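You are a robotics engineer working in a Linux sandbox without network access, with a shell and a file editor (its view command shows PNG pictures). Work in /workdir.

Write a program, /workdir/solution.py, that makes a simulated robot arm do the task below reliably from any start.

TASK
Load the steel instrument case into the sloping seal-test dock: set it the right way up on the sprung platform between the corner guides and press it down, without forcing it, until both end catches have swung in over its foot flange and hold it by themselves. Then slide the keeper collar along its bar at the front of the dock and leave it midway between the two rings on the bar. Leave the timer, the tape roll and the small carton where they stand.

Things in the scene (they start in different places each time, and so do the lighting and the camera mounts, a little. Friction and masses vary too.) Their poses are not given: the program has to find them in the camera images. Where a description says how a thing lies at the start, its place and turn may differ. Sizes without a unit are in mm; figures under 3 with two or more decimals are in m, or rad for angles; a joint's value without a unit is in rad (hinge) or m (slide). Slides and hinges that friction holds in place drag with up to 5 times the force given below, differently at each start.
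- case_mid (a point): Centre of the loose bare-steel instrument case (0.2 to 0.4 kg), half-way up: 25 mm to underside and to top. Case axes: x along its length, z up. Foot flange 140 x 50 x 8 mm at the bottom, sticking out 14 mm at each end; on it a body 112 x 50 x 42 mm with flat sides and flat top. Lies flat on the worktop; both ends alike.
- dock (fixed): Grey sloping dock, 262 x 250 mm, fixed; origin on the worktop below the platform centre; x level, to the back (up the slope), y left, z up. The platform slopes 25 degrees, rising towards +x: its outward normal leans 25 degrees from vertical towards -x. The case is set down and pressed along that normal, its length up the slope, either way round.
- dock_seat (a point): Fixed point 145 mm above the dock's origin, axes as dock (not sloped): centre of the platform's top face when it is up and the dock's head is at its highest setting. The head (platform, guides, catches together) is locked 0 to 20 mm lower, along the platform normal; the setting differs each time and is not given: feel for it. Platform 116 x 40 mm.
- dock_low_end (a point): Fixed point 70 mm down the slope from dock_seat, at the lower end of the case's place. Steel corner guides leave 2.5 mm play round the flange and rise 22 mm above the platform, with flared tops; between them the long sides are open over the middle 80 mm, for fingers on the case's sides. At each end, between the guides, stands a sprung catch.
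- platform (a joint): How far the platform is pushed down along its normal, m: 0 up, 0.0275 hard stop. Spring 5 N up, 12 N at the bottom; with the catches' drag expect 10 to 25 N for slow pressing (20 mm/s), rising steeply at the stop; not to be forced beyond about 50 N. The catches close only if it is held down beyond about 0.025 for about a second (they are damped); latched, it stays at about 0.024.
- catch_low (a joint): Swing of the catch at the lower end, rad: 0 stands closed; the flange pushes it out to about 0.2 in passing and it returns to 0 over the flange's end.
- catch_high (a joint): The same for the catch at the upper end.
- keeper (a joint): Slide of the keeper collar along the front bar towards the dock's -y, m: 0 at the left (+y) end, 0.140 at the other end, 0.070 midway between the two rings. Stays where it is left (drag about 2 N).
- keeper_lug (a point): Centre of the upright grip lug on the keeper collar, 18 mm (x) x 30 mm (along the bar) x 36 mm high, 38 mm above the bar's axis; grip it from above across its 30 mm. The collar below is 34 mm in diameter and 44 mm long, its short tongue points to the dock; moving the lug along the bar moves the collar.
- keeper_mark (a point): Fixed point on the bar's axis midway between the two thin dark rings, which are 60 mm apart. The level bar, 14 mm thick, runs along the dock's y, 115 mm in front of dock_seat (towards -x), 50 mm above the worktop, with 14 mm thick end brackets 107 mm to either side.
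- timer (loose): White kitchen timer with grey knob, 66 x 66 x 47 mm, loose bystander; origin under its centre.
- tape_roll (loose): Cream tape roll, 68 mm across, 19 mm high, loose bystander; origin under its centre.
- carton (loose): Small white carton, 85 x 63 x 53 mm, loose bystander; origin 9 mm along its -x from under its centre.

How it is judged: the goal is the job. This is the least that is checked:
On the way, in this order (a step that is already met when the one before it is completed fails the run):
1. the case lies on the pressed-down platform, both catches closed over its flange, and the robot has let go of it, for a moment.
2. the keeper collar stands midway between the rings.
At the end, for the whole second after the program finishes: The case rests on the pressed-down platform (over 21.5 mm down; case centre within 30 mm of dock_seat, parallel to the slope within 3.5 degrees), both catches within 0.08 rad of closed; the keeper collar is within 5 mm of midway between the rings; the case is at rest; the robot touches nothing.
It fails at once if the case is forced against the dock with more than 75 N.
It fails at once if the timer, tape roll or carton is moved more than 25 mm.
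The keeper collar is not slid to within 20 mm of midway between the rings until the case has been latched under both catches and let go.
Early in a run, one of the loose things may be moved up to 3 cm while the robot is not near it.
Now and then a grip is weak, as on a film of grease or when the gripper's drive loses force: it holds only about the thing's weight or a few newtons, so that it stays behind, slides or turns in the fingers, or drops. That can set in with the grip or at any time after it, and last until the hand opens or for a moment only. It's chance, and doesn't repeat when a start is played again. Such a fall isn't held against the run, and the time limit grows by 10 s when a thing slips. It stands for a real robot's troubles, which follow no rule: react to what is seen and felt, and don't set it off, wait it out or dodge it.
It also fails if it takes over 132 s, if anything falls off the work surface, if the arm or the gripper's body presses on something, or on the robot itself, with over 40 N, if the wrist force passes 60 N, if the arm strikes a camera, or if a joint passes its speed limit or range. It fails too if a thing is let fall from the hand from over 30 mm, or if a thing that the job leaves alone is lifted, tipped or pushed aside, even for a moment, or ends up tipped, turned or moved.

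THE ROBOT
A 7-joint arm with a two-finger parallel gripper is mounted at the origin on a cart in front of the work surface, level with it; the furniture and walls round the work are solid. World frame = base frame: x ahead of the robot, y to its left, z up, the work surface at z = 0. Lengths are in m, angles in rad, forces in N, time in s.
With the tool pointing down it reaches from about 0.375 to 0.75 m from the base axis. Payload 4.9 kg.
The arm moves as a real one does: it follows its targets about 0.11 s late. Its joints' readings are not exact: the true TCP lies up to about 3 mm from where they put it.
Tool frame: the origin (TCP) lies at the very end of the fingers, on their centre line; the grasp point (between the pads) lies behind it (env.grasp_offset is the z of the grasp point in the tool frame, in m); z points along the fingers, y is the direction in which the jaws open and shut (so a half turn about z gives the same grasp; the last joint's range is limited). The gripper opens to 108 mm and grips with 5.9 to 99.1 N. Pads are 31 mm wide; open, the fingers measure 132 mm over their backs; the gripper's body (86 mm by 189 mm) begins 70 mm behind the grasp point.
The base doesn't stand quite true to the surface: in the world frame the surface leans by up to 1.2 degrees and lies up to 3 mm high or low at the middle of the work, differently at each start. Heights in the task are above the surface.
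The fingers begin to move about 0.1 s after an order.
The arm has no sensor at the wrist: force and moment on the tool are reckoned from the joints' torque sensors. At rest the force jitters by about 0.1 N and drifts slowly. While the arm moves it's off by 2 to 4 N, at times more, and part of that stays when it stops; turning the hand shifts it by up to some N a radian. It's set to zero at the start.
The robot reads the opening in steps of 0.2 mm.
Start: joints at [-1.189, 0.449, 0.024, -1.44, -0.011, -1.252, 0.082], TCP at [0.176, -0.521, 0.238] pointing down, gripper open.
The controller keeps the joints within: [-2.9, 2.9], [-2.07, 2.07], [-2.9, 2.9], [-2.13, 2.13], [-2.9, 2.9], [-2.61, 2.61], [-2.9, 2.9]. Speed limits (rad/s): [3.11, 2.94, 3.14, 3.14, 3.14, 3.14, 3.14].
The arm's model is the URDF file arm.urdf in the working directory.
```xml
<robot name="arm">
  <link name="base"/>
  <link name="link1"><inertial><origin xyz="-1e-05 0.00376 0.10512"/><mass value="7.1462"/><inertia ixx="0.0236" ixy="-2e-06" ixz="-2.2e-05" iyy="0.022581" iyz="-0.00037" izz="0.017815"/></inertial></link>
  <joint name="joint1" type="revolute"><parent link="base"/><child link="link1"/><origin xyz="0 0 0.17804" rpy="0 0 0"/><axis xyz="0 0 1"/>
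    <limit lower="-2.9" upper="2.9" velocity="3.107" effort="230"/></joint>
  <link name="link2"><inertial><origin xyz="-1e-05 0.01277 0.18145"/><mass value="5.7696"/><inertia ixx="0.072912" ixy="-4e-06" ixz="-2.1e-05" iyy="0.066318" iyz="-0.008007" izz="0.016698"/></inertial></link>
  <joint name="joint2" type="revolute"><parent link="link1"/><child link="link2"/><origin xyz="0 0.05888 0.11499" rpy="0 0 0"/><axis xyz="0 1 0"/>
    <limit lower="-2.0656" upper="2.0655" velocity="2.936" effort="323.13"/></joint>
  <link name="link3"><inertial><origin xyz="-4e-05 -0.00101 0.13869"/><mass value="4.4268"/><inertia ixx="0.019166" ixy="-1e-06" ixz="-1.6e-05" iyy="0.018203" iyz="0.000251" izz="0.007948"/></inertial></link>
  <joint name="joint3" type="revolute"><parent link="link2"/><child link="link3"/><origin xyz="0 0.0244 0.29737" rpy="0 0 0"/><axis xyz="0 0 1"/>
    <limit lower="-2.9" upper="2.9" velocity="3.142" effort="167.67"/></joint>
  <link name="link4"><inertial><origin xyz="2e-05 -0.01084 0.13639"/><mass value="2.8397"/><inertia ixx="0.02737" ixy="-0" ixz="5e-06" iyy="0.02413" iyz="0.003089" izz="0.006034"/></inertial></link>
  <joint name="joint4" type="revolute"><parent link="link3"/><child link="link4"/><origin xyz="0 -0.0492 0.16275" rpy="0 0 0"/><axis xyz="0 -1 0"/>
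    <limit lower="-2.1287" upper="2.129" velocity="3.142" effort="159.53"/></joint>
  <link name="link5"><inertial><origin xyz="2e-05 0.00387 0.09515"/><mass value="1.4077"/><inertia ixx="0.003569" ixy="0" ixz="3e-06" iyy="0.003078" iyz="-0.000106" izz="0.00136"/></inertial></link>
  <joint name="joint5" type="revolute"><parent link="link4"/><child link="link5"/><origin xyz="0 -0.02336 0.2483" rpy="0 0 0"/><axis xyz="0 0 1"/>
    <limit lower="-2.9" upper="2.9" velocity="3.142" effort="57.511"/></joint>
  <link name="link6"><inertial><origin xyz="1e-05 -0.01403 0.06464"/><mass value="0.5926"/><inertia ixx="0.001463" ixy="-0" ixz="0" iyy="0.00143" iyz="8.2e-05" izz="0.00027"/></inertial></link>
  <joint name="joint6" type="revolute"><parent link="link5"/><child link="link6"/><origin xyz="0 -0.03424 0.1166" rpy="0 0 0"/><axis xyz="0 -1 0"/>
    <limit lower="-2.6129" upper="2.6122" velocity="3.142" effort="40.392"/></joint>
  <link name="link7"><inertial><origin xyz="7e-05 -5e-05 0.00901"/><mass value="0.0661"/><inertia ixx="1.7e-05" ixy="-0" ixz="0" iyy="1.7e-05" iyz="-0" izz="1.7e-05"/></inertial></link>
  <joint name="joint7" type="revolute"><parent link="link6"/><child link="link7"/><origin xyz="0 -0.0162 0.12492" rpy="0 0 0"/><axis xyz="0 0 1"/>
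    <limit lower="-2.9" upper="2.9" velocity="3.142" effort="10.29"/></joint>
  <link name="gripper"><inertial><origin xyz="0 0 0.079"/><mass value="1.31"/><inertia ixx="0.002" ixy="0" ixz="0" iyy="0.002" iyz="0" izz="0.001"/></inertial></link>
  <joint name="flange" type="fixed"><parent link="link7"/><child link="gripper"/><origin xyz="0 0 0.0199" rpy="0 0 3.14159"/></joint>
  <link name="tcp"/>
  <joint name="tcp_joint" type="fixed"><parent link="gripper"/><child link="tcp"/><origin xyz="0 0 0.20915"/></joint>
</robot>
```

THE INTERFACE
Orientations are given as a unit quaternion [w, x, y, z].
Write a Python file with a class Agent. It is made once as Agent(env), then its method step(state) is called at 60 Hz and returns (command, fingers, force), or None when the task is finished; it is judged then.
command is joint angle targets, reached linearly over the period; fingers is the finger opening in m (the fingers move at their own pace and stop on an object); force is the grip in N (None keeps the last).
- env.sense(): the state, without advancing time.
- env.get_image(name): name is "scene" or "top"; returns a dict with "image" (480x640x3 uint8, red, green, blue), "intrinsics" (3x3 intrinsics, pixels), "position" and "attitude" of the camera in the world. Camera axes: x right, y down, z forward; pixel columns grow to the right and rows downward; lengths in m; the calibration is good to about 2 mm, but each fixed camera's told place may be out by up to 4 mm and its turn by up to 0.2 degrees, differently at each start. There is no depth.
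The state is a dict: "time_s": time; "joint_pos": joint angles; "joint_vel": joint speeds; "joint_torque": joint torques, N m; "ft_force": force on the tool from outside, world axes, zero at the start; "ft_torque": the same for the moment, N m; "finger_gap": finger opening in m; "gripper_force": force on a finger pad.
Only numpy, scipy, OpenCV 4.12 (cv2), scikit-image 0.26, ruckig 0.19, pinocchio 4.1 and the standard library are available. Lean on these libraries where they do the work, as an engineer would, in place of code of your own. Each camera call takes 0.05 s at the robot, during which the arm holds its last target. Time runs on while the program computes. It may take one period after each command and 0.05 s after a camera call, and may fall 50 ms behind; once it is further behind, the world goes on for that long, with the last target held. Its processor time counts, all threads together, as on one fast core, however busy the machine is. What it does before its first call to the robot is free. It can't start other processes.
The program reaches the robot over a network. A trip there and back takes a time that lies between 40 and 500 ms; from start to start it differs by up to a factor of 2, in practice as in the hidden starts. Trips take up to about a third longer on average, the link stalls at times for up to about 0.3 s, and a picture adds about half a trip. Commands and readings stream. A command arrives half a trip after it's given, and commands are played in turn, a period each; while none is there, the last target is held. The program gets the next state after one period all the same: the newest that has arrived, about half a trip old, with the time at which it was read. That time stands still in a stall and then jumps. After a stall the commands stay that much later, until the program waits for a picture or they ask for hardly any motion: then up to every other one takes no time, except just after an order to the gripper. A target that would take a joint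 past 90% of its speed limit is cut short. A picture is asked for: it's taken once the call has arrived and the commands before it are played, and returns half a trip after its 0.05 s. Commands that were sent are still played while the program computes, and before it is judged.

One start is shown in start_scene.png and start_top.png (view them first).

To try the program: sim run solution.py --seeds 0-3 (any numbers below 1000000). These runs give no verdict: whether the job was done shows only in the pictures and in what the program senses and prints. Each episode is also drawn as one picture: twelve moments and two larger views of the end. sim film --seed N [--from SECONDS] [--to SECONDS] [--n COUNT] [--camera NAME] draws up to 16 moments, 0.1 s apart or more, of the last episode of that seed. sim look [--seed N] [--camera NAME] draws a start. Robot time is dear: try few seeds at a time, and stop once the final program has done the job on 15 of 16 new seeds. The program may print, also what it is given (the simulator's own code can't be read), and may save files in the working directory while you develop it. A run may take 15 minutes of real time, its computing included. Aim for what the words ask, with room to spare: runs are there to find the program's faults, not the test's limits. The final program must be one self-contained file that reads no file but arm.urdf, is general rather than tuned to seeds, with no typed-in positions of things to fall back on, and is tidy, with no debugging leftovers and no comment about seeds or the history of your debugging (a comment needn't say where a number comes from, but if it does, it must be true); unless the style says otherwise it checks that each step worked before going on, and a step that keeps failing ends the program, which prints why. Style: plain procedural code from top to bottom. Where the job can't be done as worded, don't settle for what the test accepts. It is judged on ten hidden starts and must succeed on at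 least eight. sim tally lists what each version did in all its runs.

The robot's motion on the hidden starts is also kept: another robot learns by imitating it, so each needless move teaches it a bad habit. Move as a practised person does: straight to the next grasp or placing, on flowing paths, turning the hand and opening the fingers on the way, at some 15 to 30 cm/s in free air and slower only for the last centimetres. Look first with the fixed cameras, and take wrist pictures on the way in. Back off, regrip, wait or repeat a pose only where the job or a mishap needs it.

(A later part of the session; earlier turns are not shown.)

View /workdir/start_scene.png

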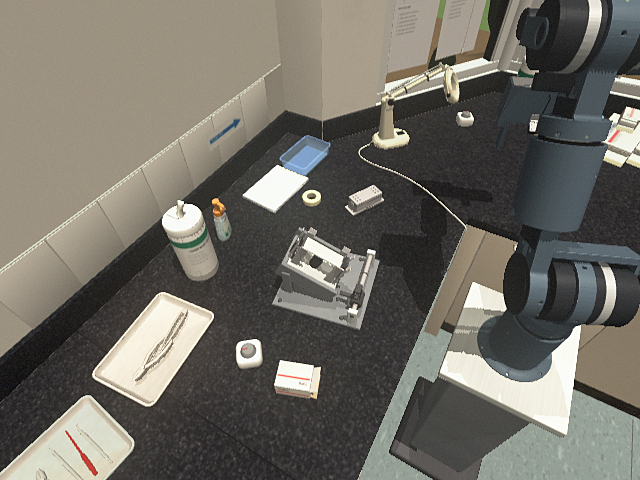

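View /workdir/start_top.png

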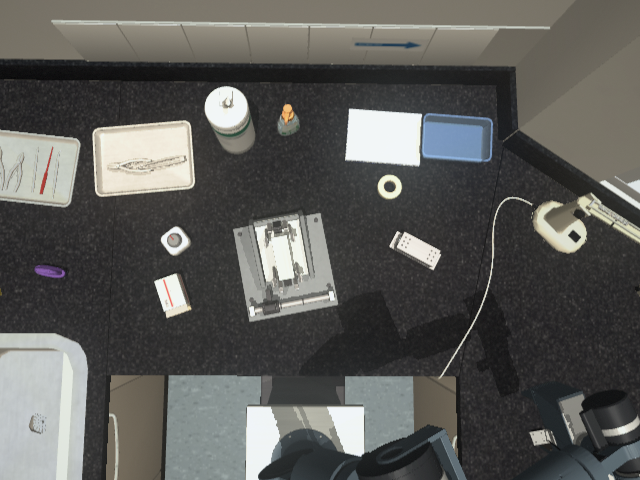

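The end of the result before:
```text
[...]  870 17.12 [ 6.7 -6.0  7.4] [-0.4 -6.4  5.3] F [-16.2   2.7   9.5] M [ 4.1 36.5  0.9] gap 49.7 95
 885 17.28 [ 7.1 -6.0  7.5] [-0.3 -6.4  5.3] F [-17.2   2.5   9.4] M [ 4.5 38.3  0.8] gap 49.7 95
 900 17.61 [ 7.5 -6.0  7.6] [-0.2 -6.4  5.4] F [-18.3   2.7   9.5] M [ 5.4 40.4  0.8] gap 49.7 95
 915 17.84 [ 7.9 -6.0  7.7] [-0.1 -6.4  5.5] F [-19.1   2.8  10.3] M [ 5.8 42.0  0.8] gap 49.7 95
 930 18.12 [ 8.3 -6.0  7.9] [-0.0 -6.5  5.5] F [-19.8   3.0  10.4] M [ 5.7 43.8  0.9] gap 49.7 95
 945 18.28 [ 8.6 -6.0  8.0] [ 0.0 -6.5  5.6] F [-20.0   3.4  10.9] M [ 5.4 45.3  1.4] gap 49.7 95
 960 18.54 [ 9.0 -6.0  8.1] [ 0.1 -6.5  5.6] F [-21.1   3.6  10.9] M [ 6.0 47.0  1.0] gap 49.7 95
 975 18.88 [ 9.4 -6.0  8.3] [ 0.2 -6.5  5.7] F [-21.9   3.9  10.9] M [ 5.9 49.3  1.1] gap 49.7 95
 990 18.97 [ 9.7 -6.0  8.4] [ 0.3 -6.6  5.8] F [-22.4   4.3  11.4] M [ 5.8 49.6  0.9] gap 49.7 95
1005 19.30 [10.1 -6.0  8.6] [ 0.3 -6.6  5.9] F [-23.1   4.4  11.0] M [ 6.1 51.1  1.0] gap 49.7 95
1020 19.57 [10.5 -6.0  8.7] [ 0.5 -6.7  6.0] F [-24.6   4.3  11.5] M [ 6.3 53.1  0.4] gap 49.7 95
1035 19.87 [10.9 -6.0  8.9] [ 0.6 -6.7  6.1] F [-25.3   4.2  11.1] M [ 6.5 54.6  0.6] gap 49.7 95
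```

```bash
cd /workdir && for n in 586eae 6c4884; do echo == $n; python3 dev/show.py $n 9 $([ $n = 586eae ] && echo 15 || echo 22) 10 | awk 'NR<=90'; done; echo; python3 dev/show.py 2df639 12 19 15
```

```text
== 586eae
 400 9.10 [-2.4 -2.3 41.1] [10.6  0.0 66.0] F [-0.8 -1.4 -0.5] M [ 0.4  7.0 -0.7] gap 50.1 15
 410 9.33 [-3.5 -2.5 34.2] [ 4.8 -0.7 57.0] F [0.3 0.3 0.7] M [0.5 6.8 0.1] gap 50.0 15
 420 9.47 [-3.5 -2.5 31.0] [-1.6 -2.5 44.3] F [-1.2 -0.3 -1.0] M [ 0.4  7.7 -0.2] gap 50.0 15
 430 9.62 [-3.5 -2.5 27.7] [-4.3 -2.6 35.4] F [-0.4  0.2 -0.1] M [ 0.4  7.1 -0.1] gap 50.0 15
 440 9.83 [-3.5 -2.5 24.3] [-3.4 -1.9 31.7] F [-1.4  0.5  0.5] M [0.5 6.7 0.4] gap 50.0 15
 450 9.99 [-3.5 -2.5 21.0] [-3.3 -2.3 28.4] F [-2.4  0.3  0.8] M [0.5 6.2 0.3] gap 50.0 15
 460 10.15 [-3.5 -2.5 17.7] [-3.4 -2.4 25.1] F [0.3 0.2 1.6] M [0.5 5.9 0.1] gap 50.0 15
 470 10.33 [-3.5 -2.5 14.3] [-2.6 -2.4 22.1] F [6.1 1.1 6.9] M [-0.8 -5.8  1.8] gap 50.0 15
 480 10.48 [-3.4 -2.5 11.0] [-1.8 -2.3 19.3] F [ 7.1  0.1 15.2] M [-3.2 -9.7  2.4] gap 50.0 15
 490 10.66 [-3.2 -2.5  8.3] [-1.1 -2.3 16.2] F [ 9.2 -2.3 17.5] M [ -5.0 -13.5   2.0] gap 50.0 15
 500 10.82 [-3.1 -2.5  8.3] [-0.6 -2.3 13.2] F [ 8.3 -0.9 20.4] M [ -3.3 -11.0   2.2] gap 50.0 15
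 510 10.98 [-2.9 -2.5  8.3] [-0.2 -2.3 10.1] F [ 9.0 -0.6 21.1] M [ -1.6 -11.5   1.4] gap 50.0 15
 520 11.16 [-2.8 -2.5  8.1] [-0.2 -2.4  9.3] F [ 8.3 -1.4 22.4] M [ -2.2 -10.8   1.1] gap 50.0 15
 530 11.30 [-2.6 -2.5  8.0] [-0.2 -2.3  9.2] F [ 8.7 -1.8 22.2] M [ -2.9 -10.6   1.6] gap 50.0 15
 540 11.49 [-2.5 -2.5  7.9] [-0.1 -2.3  9.1] F [ 8.4 -1.8 21.6] M [-2.5 -9.5  1.8] gap 50.0 15
 550 11.64 [-2.3 -2.5  7.7] [-0.1 -2.4  9.0] F [ 8.1 -1.6 21.8] M [-3.1 -8.9  2.1] gap 50.0 15
 560 11.82 [-2.2 -2.5  7.6] [-0.1 -2.4  8.8] F [ 7.5 -1.5 22.0] M [-2.8 -7.8  1.6] gap 50.0 15
 570 11.99 [-2.1 -2.5  7.5] [-0.0 -2.4  8.7] F [ 7.2 -1.1 22.0] M [-2.6 -6.8  1.5] gap 50.0 15
 580 12.10 [-2.0 -2.5  7.4] [ 0.0 -2.4  8.6] F [ 6.6 -1.0 22.4] M [-2.7 -6.0  1.6] gap 50.0 15
 590 12.32 [-1.9 -2.5  7.3] [ 0.0 -2.4  8.5] F [ 6.4 -1.0 22.3] M [-2.4 -4.8  1.3] gap 50.0 15
 600 12.48 [-1.8 -2.5  7.2] [ 0.1 -2.3  8.4] F [ 6.1 -0.7 22.6] M [-2.2 -4.0  1.1] gap 50.0 15
 610 12.66 [-1.8 -2.5  7.1] [ 0.1 -2.4  8.3] F [ 5.6 -0.6 22.1] M [-2.0 -3.6  1.1] gap 50.0 15
 620 12.82 [-1.7 -2.5  7.0] [ 0.1 -2.4  8.2] F [ 5.7 -0.6 22.0] M [-1.6 -3.1  1.0] gap 50.0 15
 630 12.98 [-1.7 -2.5  6.8] [ 0.1 -2.4  8.1] F [ 5.1 -0.2 21.5] M [-1.3 -2.8  1.3] gap 50.0 15
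 640 13.11 [-1.6 -2.5  6.8] [ 0.1 -2.4  8.0] F [ 5.1  0.2 21.9] M [-1.6 -3.1  1.4] gap 50.0 15
 650 13.32 [-1.6 -2.5  6.6] [ 0.2 -2.4  7.9] F [ 4.5 -0.1 22.4] M [-1.8 -2.8  1.4] gap 50.0 15
 660 13.43 [-1.6 -2.5  6.6] [ 0.2 -2.4  7.8] F [ 4.5  0.2 22.0] M [-1.4 -3.0  1.4] gap 50.0 15
 670 13.63 [-1.6 -2.5  6.5] [ 0.2 -2.4  7.7] F [ 4.2 -0.5 22.4] M [-1.7 -2.5  1.1] gap 50.0 15
 680 13.81 [-1.6 -2.5  6.3] [ 0.3 -2.4  7.6] F [ 3.9 -0.4 22.2] M [-1.7 -2.6  1.2] gap 50.0 15
 690 14.00 [-1.6 -2.5  6.2] [ 0.3 -2.4  7.5] F [ 3.9 -0.1 22.1] M [-1.3 -1.9  1.1] gap 50.0 15
 700 14.17 [-1.6 -2.5  6.1] [ 0.3 -2.4  7.3] F [ 3.9  0.0 22.6] M [-0.9 -2.2  0.7] gap 50.0 15
 710 14.32 [-1.6 -2.5  6.0] [ 0.3 -2.4  7.3] F [ 3.9  0.3 22.9] M [-1.3 -2.4  0.8] gap 50.0 15
 720 14.50 [-1.6 -2.5  5.9] [ 0.3 -2.4  7.2] F [ 3.9 -0.1 23.0] M [-1.1 -2.2  0.6] gap 50.0 15
 730 14.64 [-1.6 -2.5  5.8] [ 0.4 -2.4  7.0] F [ 4.9  0.5 18.3] M [-1.6 -4.0  0.2] gap 50.0 15
 740 14.83 [-1.5 -2.5  5.6] [ 0.4 -2.4  6.9] F [ 5.3  0.6 20.2] M [-0.9 -4.3 -0.1] gap 50.0 15
 750 15.00 [-1.5 -2.5  5.5] [ 0.6 -2.4  6.5] F [5.8 0.3 6.5] M [  0.3 -10.9   1.7] gap 50.0 15
== 6c4884
 420 10.55 [ 129.6 -352.2   44.4] [ 128.8 -349.3   44.7] F [-1.2 -1.2  2.2] M [ 3.1 -1.6  0.1] gap 78.1 0
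 430 10.72 [ 134.4 -370.3   41.4] [ 128.8 -349.4   44.7] F [-1.0 -1.3  1.9] M [ 3.1 -1.3  0.1] gap 78.1 0
 440 10.87 [ 141.3 -405.6   30.3] [ 128.8 -349.4   44.7] F [-1.2 -1.3  2.0] M [ 3.1 -1.4  0.1] gap 78.1 0
 450 10.94 [ 142.2 -443.6    4.3] [ 128.8 -349.3   44.7] F [-1.0 -1.0  2.2] M [ 3.7 -1.7 -0.1] gap 78.1 0
 460 11.22 [ 133.1 -468.7  -33.6] [ 135.3 -369.8   42.1] F [-1.3 -0.8  2.2] M [ 1.8 -1.9  1.8] gap 78.1 0
 470 11.38 [ 118.2 -480.0  -73.7] [ 137.6 -386.6   37.4] F [-2.4  1.9  2.4] M [ 3.8 -0.4  1.2] gap 78.1 0
 480 11.54 [ 106.5 -482.6 -100.7] [ 144.3 -420.5   23.1] F [-1.7  0.2  2.6] M [ 1.0 -2.4  3.2] gap 78.1 0
 490 11.71 [ 102.1 -482.9 -110.3] [ 140.1 -455.6   -9.8] F [-0.7 -0.9  3.4] M [ 2.9 -3.6  1.7] gap 78.1 0
 500 11.89 [ 101.9 -482.9 -110.8] [ 125.1 -476.0  -55.0] F [-0.4 -1.2  2.2] M [ 3.2 -3.1  0.4] gap 78.1 0
 510 12.67 [ 101.8 -482.9 -111.1] [ 102.5 -482.9 -110.2] F [-0.7 -1.4  3.5] M [ 6.3 -4.4 -0.6] gap 78.1 0
 520 12.87 [  97.6 -482.9 -119.9] [ 102.1 -482.9 -110.6] F [-0.4 -1.5  2.5] M [ 4.7 -2.9 -0.9] gap 78.1 0
 530 13.03 [  87.8 -482.9 -140.9] [ 102.0 -482.9 -110.7] F [-0.4 -1.3  2.8] M [ 5.2 -3.2 -0.9] gap 78.1 0
 540 13.20 [  79.3 -482.9 -159.2] [ 101.7 -482.9 -111.7] F [-0.2 -1.8  3.5] M [ 5.7 -3.1 -1.3] gap 78.1 0
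 550 13.32 [  77.2 -482.9 -163.8] [  99.0 -483.1 -118.5] F [-0.6 -2.2  4.0] M [ 6.4 -4.2 -0.7] gap 78.1 0
 560 13.53 [  77.2 -482.9 -163.8] [  86.0 -483.1 -143.4] F [-1.3 -1.0  3.7] M [ 6.2 -4.6  0.5] gap 78.1 0
 570 13.68 [  77.2 -482.9 -163.8] [  78.9 -483.0 -158.2] F [-2.1 -1.6  2.0] M [ 5.2 -4.5  0.9] gap 78.1 0
 580 13.84 [  77.2 -482.9 -163.8] [  76.6 -482.9 -163.7] F [-1.3 -1.6  2.7] M [ 4.9 -4.0  0.5] gap 78.1 0
 590 14.03 [  77.2 -482.9 -163.8] [  77.0 -483.0 -164.0] F [-1.9 -1.3  2.3] M [ 4.3 -4.1  1.4] gap 72.6 0
 600 14.18 [  77.2 -482.9 -163.8] [  77.1 -482.9 -163.9] F [-2.4 -1.5  2.0] M [ 4.2 -4.5  2.0] gap 52.9 0
 610 14.38 [  78.1 -482.8 -161.7] [  77.1 -482.9 -163.9] F [-2.6 -1.5  1.3] M [ 3.6 -5.3  2.3] gap 49.8 60
 620 14.53 [  85.1 -482.0 -146.2] [  77.1 -482.9 -163.9] F [-2.7 -1.5  0.9] M [ 3.6 -5.2  2.3] gap 49.8 60
 630 14.70 [  99.0 -477.7 -113.3] [  77.1 -482.9 -163.8] F [-3.6 -1.4 -0.5] M [ 3.9 -4.7  2.3] gap 49.8 60
 640 14.84 [ 114.3 -465.6  -71.5] [  77.2 -482.6 -161.5] F [-3.2 -1.3 -3.4] M [ 2.4 -1.9  0.1] gap 49.8 60
 650 15.04 [ 125.4 -444.5  -31.5] [  87.1 -481.1 -139.3] F [-3.7 -1.3 -4.0] M [ 1.0 -2.4  1.8] gap 49.8 60
 660 15.18 [ 130.7 -414.1    3.3] [ 100.4 -476.6 -108.9] F [-4.7 -1.7 -4.2] M [ 0.2 -3.1  3.4] gap 49.8 60
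 670 15.33 [ 130.0 -376.5   30.7] [ 115.3 -465.9  -71.2] F [-2.1 -1.8 -3.3] M [ 0.2 -1.5  0.9] gap 49.8 60
 680 15.54 [ 124.2 -334.7   50.6] [ 128.7 -441.2  -25.0] F [-2.4 -2.1 -2.4] M [ 1.0 -2.7  1.8] gap 49.8 60
 690 15.69 [ 114.9 -291.1   64.2] [ 131.3 -414.8    3.6] F [-2.9 -2.2 -3.0] M [ 0.5 -0.6  1.0] gap 49.8 60
 700 15.84 [ 103.0 -246.9   73.0] [ 131.7 -381.1   29.4] F [-2.2 -2.5 -1.9] M [ 2.3 -0.0 -0.7] gap 49.8 60
 710 16.00 [  89.8 -202.5   78.9] [ 126.8 -341.4   49.5] F [-2.6 -3.0 -2.1] M [ 3.3  1.0 -1.6] gap 49.8 60
 720 16.19 [  76.1 -158.2   83.8] [ 116.6 -293.4   65.9] F [-3.0 -1.4 -1.7] M [ 2.6  3.2 -0.7] gap 49.8 60
 730 16.34 [  61.8 -113.9   87.4] [ 107.4 -258.6   72.6] F [-3.2 -2.3 -2.1] M [ 2.3  2.0 -0.3] gap 49.8 60
 740 16.51 [ 46.5 -69.8  88.8] [  94.2 -213.8   79.4] F [-1.9 -2.5 -1.8] M [ 3.5  4.7 -2.7] gap 49.8 60
 750 16.67 [ 30.1 -28.4  85.8] [  81.2 -171.6   84.5] F [-2.9 -2.2 -2.1] M [ 2.5  4.5 -1.0] gap 49.8 60
 760 16.82 [16.3 -3.4 75.7] [  68.5 -131.7   88.5] F [-1.9 -2.0 -1.6] M [ 3.1  5.7 -1.9] gap 49.8 60
 770 16.96 [10.7  0.5 66.8] [ 56.1 -93.6  91.2] F [-2.7 -2.2 -1.4] M [ 3.7  4.8 -1.6] gap 49.8 60
 780 17.15 [10.5  0.5 66.2] [ 37.3 -44.1  90.1] F [-2.0 -1.5 -2.5] M [ 2.5  8.2 -1.8] gap 49.8 60
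 790 18.72 [10.3  0.5 65.8] [10.5  0.5 66.2] F [-2.1 -0.4 -0.5] M [ 2.6  4.5 -0.0] gap 49.8 60
 800 18.88 [ 7.0 -0.4 57.5] [10.5  0.5 66.2] F [-2.0 -0.5 -0.4] M [2.6 4.5 0.0] gap 49.8 60
 810 19.05 [ 2.1 -1.6 42.0] [10.5  0.5 66.2] F [-2.2 -0.5 -0.3] M [2.5 4.4 0.1] gap 50.0 15
 820 19.22 [ 0.5 -2.0 31.9] [ 9.9  1.2 65.5] F [-1.8 -0.6 -0.6] M [ 2.7  5.2 -0.4] gap 50.0 15
 830 19.33 [ 0.5 -2.0 28.5] [ 8.7  1.0 61.8] F [-1.8  0.6  1.5] M [2.5 2.6 1.2] gap 50.0 15
 840 19.45 [ 0.5 -2.0 25.2] [ 5.3 -0.6 52.3] F [-2.7 -0.1 -0.2] M [2.1 3.4 1.0] gap 50.0 15
 850 19.68 [ 0.5 -2.0 21.8] [-0.3 -2.3 33.0] F [-2.9  0.2 -0.5] M [1.8 2.9 1.6] gap 50.0 15
 860 19.89 [ 0.5 -2.0 18.5] [ 0.5 -1.3 28.8] F [-3.2 -0.3 -1.1] M [1.9 3.7 1.0] gap 50.0 15
 870 20.05 [ 0.5 -2.0 15.2] [ 0.7 -1.7 25.7] F [-3.1 -0.2 -0.8] M [1.9 3.6 1.3] gap 50.0 15
 880 20.19 [ 0.5 -2.0 11.8] [ 0.7 -1.8 22.6] F [-0.6 -0.2  2.2] M [ 2.4 -2.6  1.7] gap 50.0 15
 890 20.38 [ 0.5 -2.0  8.5] [ 1.5 -1.7 19.4] F [4.2 0.2 4.6] M [ 1.9 -7.8  1.7] gap 50.0 15
 900 20.55 [ 0.6 -2.0  5.2] [ 2.0 -1.7 16.2] F [ 6.2 -1.0 12.6] M [  2.0 -11.4   0.2] gap 50.0 15
 910 20.71 [ 0.7 -2.0  1.8] [ 2.4 -1.6 13.5] F [ 6.5 -1.7 15.0] M [  1.5 -14.1   0.6] gap 50.0 15
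 920 20.88 [ 0.8 -2.0 -1.2] [ 2.6 -1.6 10.2] F [ 5.3 -1.8 18.4] M [  0.2 -14.8   1.9] gap 50.0 15
 930 21.01 [ 0.9 -2.0 -1.2] [ 2.7 -1.5  7.8] F [ 4.6 -2.0 17.6] M [ -0.2 -14.4   2.3] gap 50.0 15
 940 21.20 [ 0.9 -2.0 -1.2] [ 2.9 -1.6  4.1] F [ 4.9 -0.9 20.5] M [  0.2 -10.5   1.4] gap 50.0 15
 950 21.28 [ 1.0 -2.0 -1.2] [ 2.9 -1.6  2.4] F [ 5.6 -0.4 21.7] M [ 0.3 -9.1  0.6] gap 50.0 15
 960 21.54 [ 1.0 -2.0 -1.2] [ 3.0 -1.7  0.2] F [ 4.4 -0.4 21.7] M [ 1.4 -8.1 -0.0] gap 50.0 15
 970 21.71 [ 1.1 -2.0 -1.2] [ 3.0 -1.7  0.1] F [ 3.9 -0.5 21.9] M [ 1.0 -7.6 -0.1] gap 50.0 15
 980 21.87 [ 1.1 -2.0 -1.2] [ 3.1 -1.7  0.1] F [ 3.7 -0.4 22.0] M [ 0.6 -7.4  0.5] gap 50.0 15
 990 22.00 [ 1.1 -2.0 -1.2] [ 3.0 -1.7  0.1] F [ 3.6 -0.4 22.0] M [ 0.4 -7.1  0.5] gap 50.0 15

 525 12.22 [ 3.0 -2.0 24.1] [ 2.9 -2.3 28.0] F [-3.0 -0.7  0.6] M [3.9 1.5 0.4] gap 49.7 90
 540 12.41 [ 3.0 -2.0 22.6] [ 3.0 -2.2 26.5] F [-3.0  0.3 -0.1] M [1.8 2.7 1.8] gap 49.7 90
 555 12.67 [ 3.0 -2.0 21.1] [ 2.9 -1.8 24.9] F [-2.6 -1.3 -0.2] M [ 3.8  3.5 -0.8] gap 49.7 90
 570 12.97 [ 3.0 -2.0 19.7] [ 2.9 -1.7 23.1] F [-2.5 -1.1 -0.4] M [ 3.3  3.7 -0.3] gap 49.7 90
 585 13.20 [ 3.0 -2.0 18.2] [ 3.0 -1.7 21.7] F [-2.3 -0.8 -0.3] M [ 3.1  4.1 -0.3] gap 49.7 90
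 600 13.47 [ 3.0 -2.0 16.7] [ 3.1 -1.8 20.2] F [-3.2 -0.3 -0.5] M [2.3 3.0 1.0] gap 49.7 90
 615 13.69 [ 3.0 -2.0 15.2] [ 3.2 -1.8 18.8] F [-3.9 -0.9 -0.0] M [3.5 1.7 0.7] gap 49.7 90
 630 13.96 [ 3.0 -2.0 13.7] [ 3.1 -1.9 17.2] F [-3.8 -0.4 -1.1] M [1.9 3.2 1.2] gap 49.7 90
 645 14.20 [ 3.7 -2.0 12.5] [ 3.0 -2.0 15.7] F [-3.9 -0.8 -0.9] M [2.9 2.6 0.9] gap 49.7 90
 660 14.47 [ 7.0 -2.0 12.5] [ 3.0 -2.0 14.1] F [-2.8 -0.5 -0.7] M [2.3 3.9 0.4] gap 49.7 90
 675 14.72 [ 7.0 -2.0 12.5] [ 3.1 -2.2 12.7] F [-3.6  0.2  0.8] M [3.2 2.6 1.1] gap 49.7 90
 690 14.97 [ 7.0 -2.0 12.5] [ 5.8 -2.4 12.1] F [-5.5 -1.6  3.2] M [ 1.9  5.5 -0.0] gap 49.7 90
 705 15.22 [ 7.0 -2.0 12.5] [ 6.1 -2.3 12.0] F [-8.2 -0.7  3.7] M [ 2.0 12.0  1.7] gap 49.7 90
 720 15.43 [ 3.8 -2.0 12.5] [ 6.1 -2.4 12.0] F [-8.2 -0.8  3.7] M [ 2.2 11.9  1.7] gap 49.7 90
 735 15.71 [ 0.2 -2.0 12.5] [ 6.0 -2.3 12.0] F [-6.0 -1.8  2.2] M [-1.1  8.3  0.6] gap 49.7 90
 750 15.96 [-3.0 -2.0 12.5] [ 4.2 -2.1 12.6] F [-2.3 -0.4  0.2] M [1.3 4.3 0.6] gap 49.7 90
 765 16.21 [-3.0 -2.0 12.5] [ 1.6 -1.8 12.9] F [ 4.3 -1.1 -1.9] M [-0.9 -7.4  1.7] gap 49.7 90
 780 16.44 [-3.0 -2.0 12.5] [ 1.4 -1.8 13.5] F [12.9 -2.3 -3.5] M [ -1.4 -32.1   3.9] gap 49.7 90
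 795 16.67 [-3.0 -2.0 12.5] [ 1.3 -1.7 13.5] F [13.5 -2.9 -3.8] M [ -2.2 -33.9   4.3] gap 49.7 90
 810 16.92 [ 0.3 -2.0 12.5] [ 1.4 -1.7 13.5] F [13.5 -2.9 -3.7] M [ -2.2 -33.8   4.2] gap 49.7 90
 825 17.17 [ 2.5 -2.0 12.5] [ 1.4 -1.8 13.5] F [13.0 -2.2 -3.8] M [ -1.0 -32.2   3.8] gap 49.7 90
 840 17.44 [ 2.5 -2.0 12.5] [ 1.6 -1.8 12.8] F [ 5.4 -1.2 -0.6] M [  2.5 -13.6   1.1] gap 49.7 90
 855 17.73 [ 2.5 -2.0 12.5] [ 1.7 -1.9 12.2] F [-2.0 -0.1  2.7] M [2.2 1.7 0.5] gap 49.7 90
 870 17.98 [ 2.5 -1.3 12.5] [ 1.8 -2.0 12.2] F [-3.3  0.2  2.6] M [1.4 3.2 1.1] gap 49.7 90
 885 18.23 [ 2.5  2.3 12.5] [ 2.3 -2.2 12.4] F [-2.9 -0.5  3.3] M [2.0 2.4 0.3] gap 49.7 90
 900 18.43 [ 2.5  3.0 12.5] [ 2.4 -2.2 12.5] F [-2.6 -0.6  2.8] M [0.3 3.2 0.2] gap 49.7 90
 915 18.72 [ 2.5  3.0 12.5] [ 2.6 -0.4 12.7] F [-2.2 -8.3 -0.6] M [-13.9   3.1   4.2] gap 49.7 90
 930 18.97 [ 2.5  3.0 12.5] [ 2.6 -0.3 12.6] F [-2.5 -9.6  3.1] M [-18.6   3.0   6.0] gap 49.7 90
```

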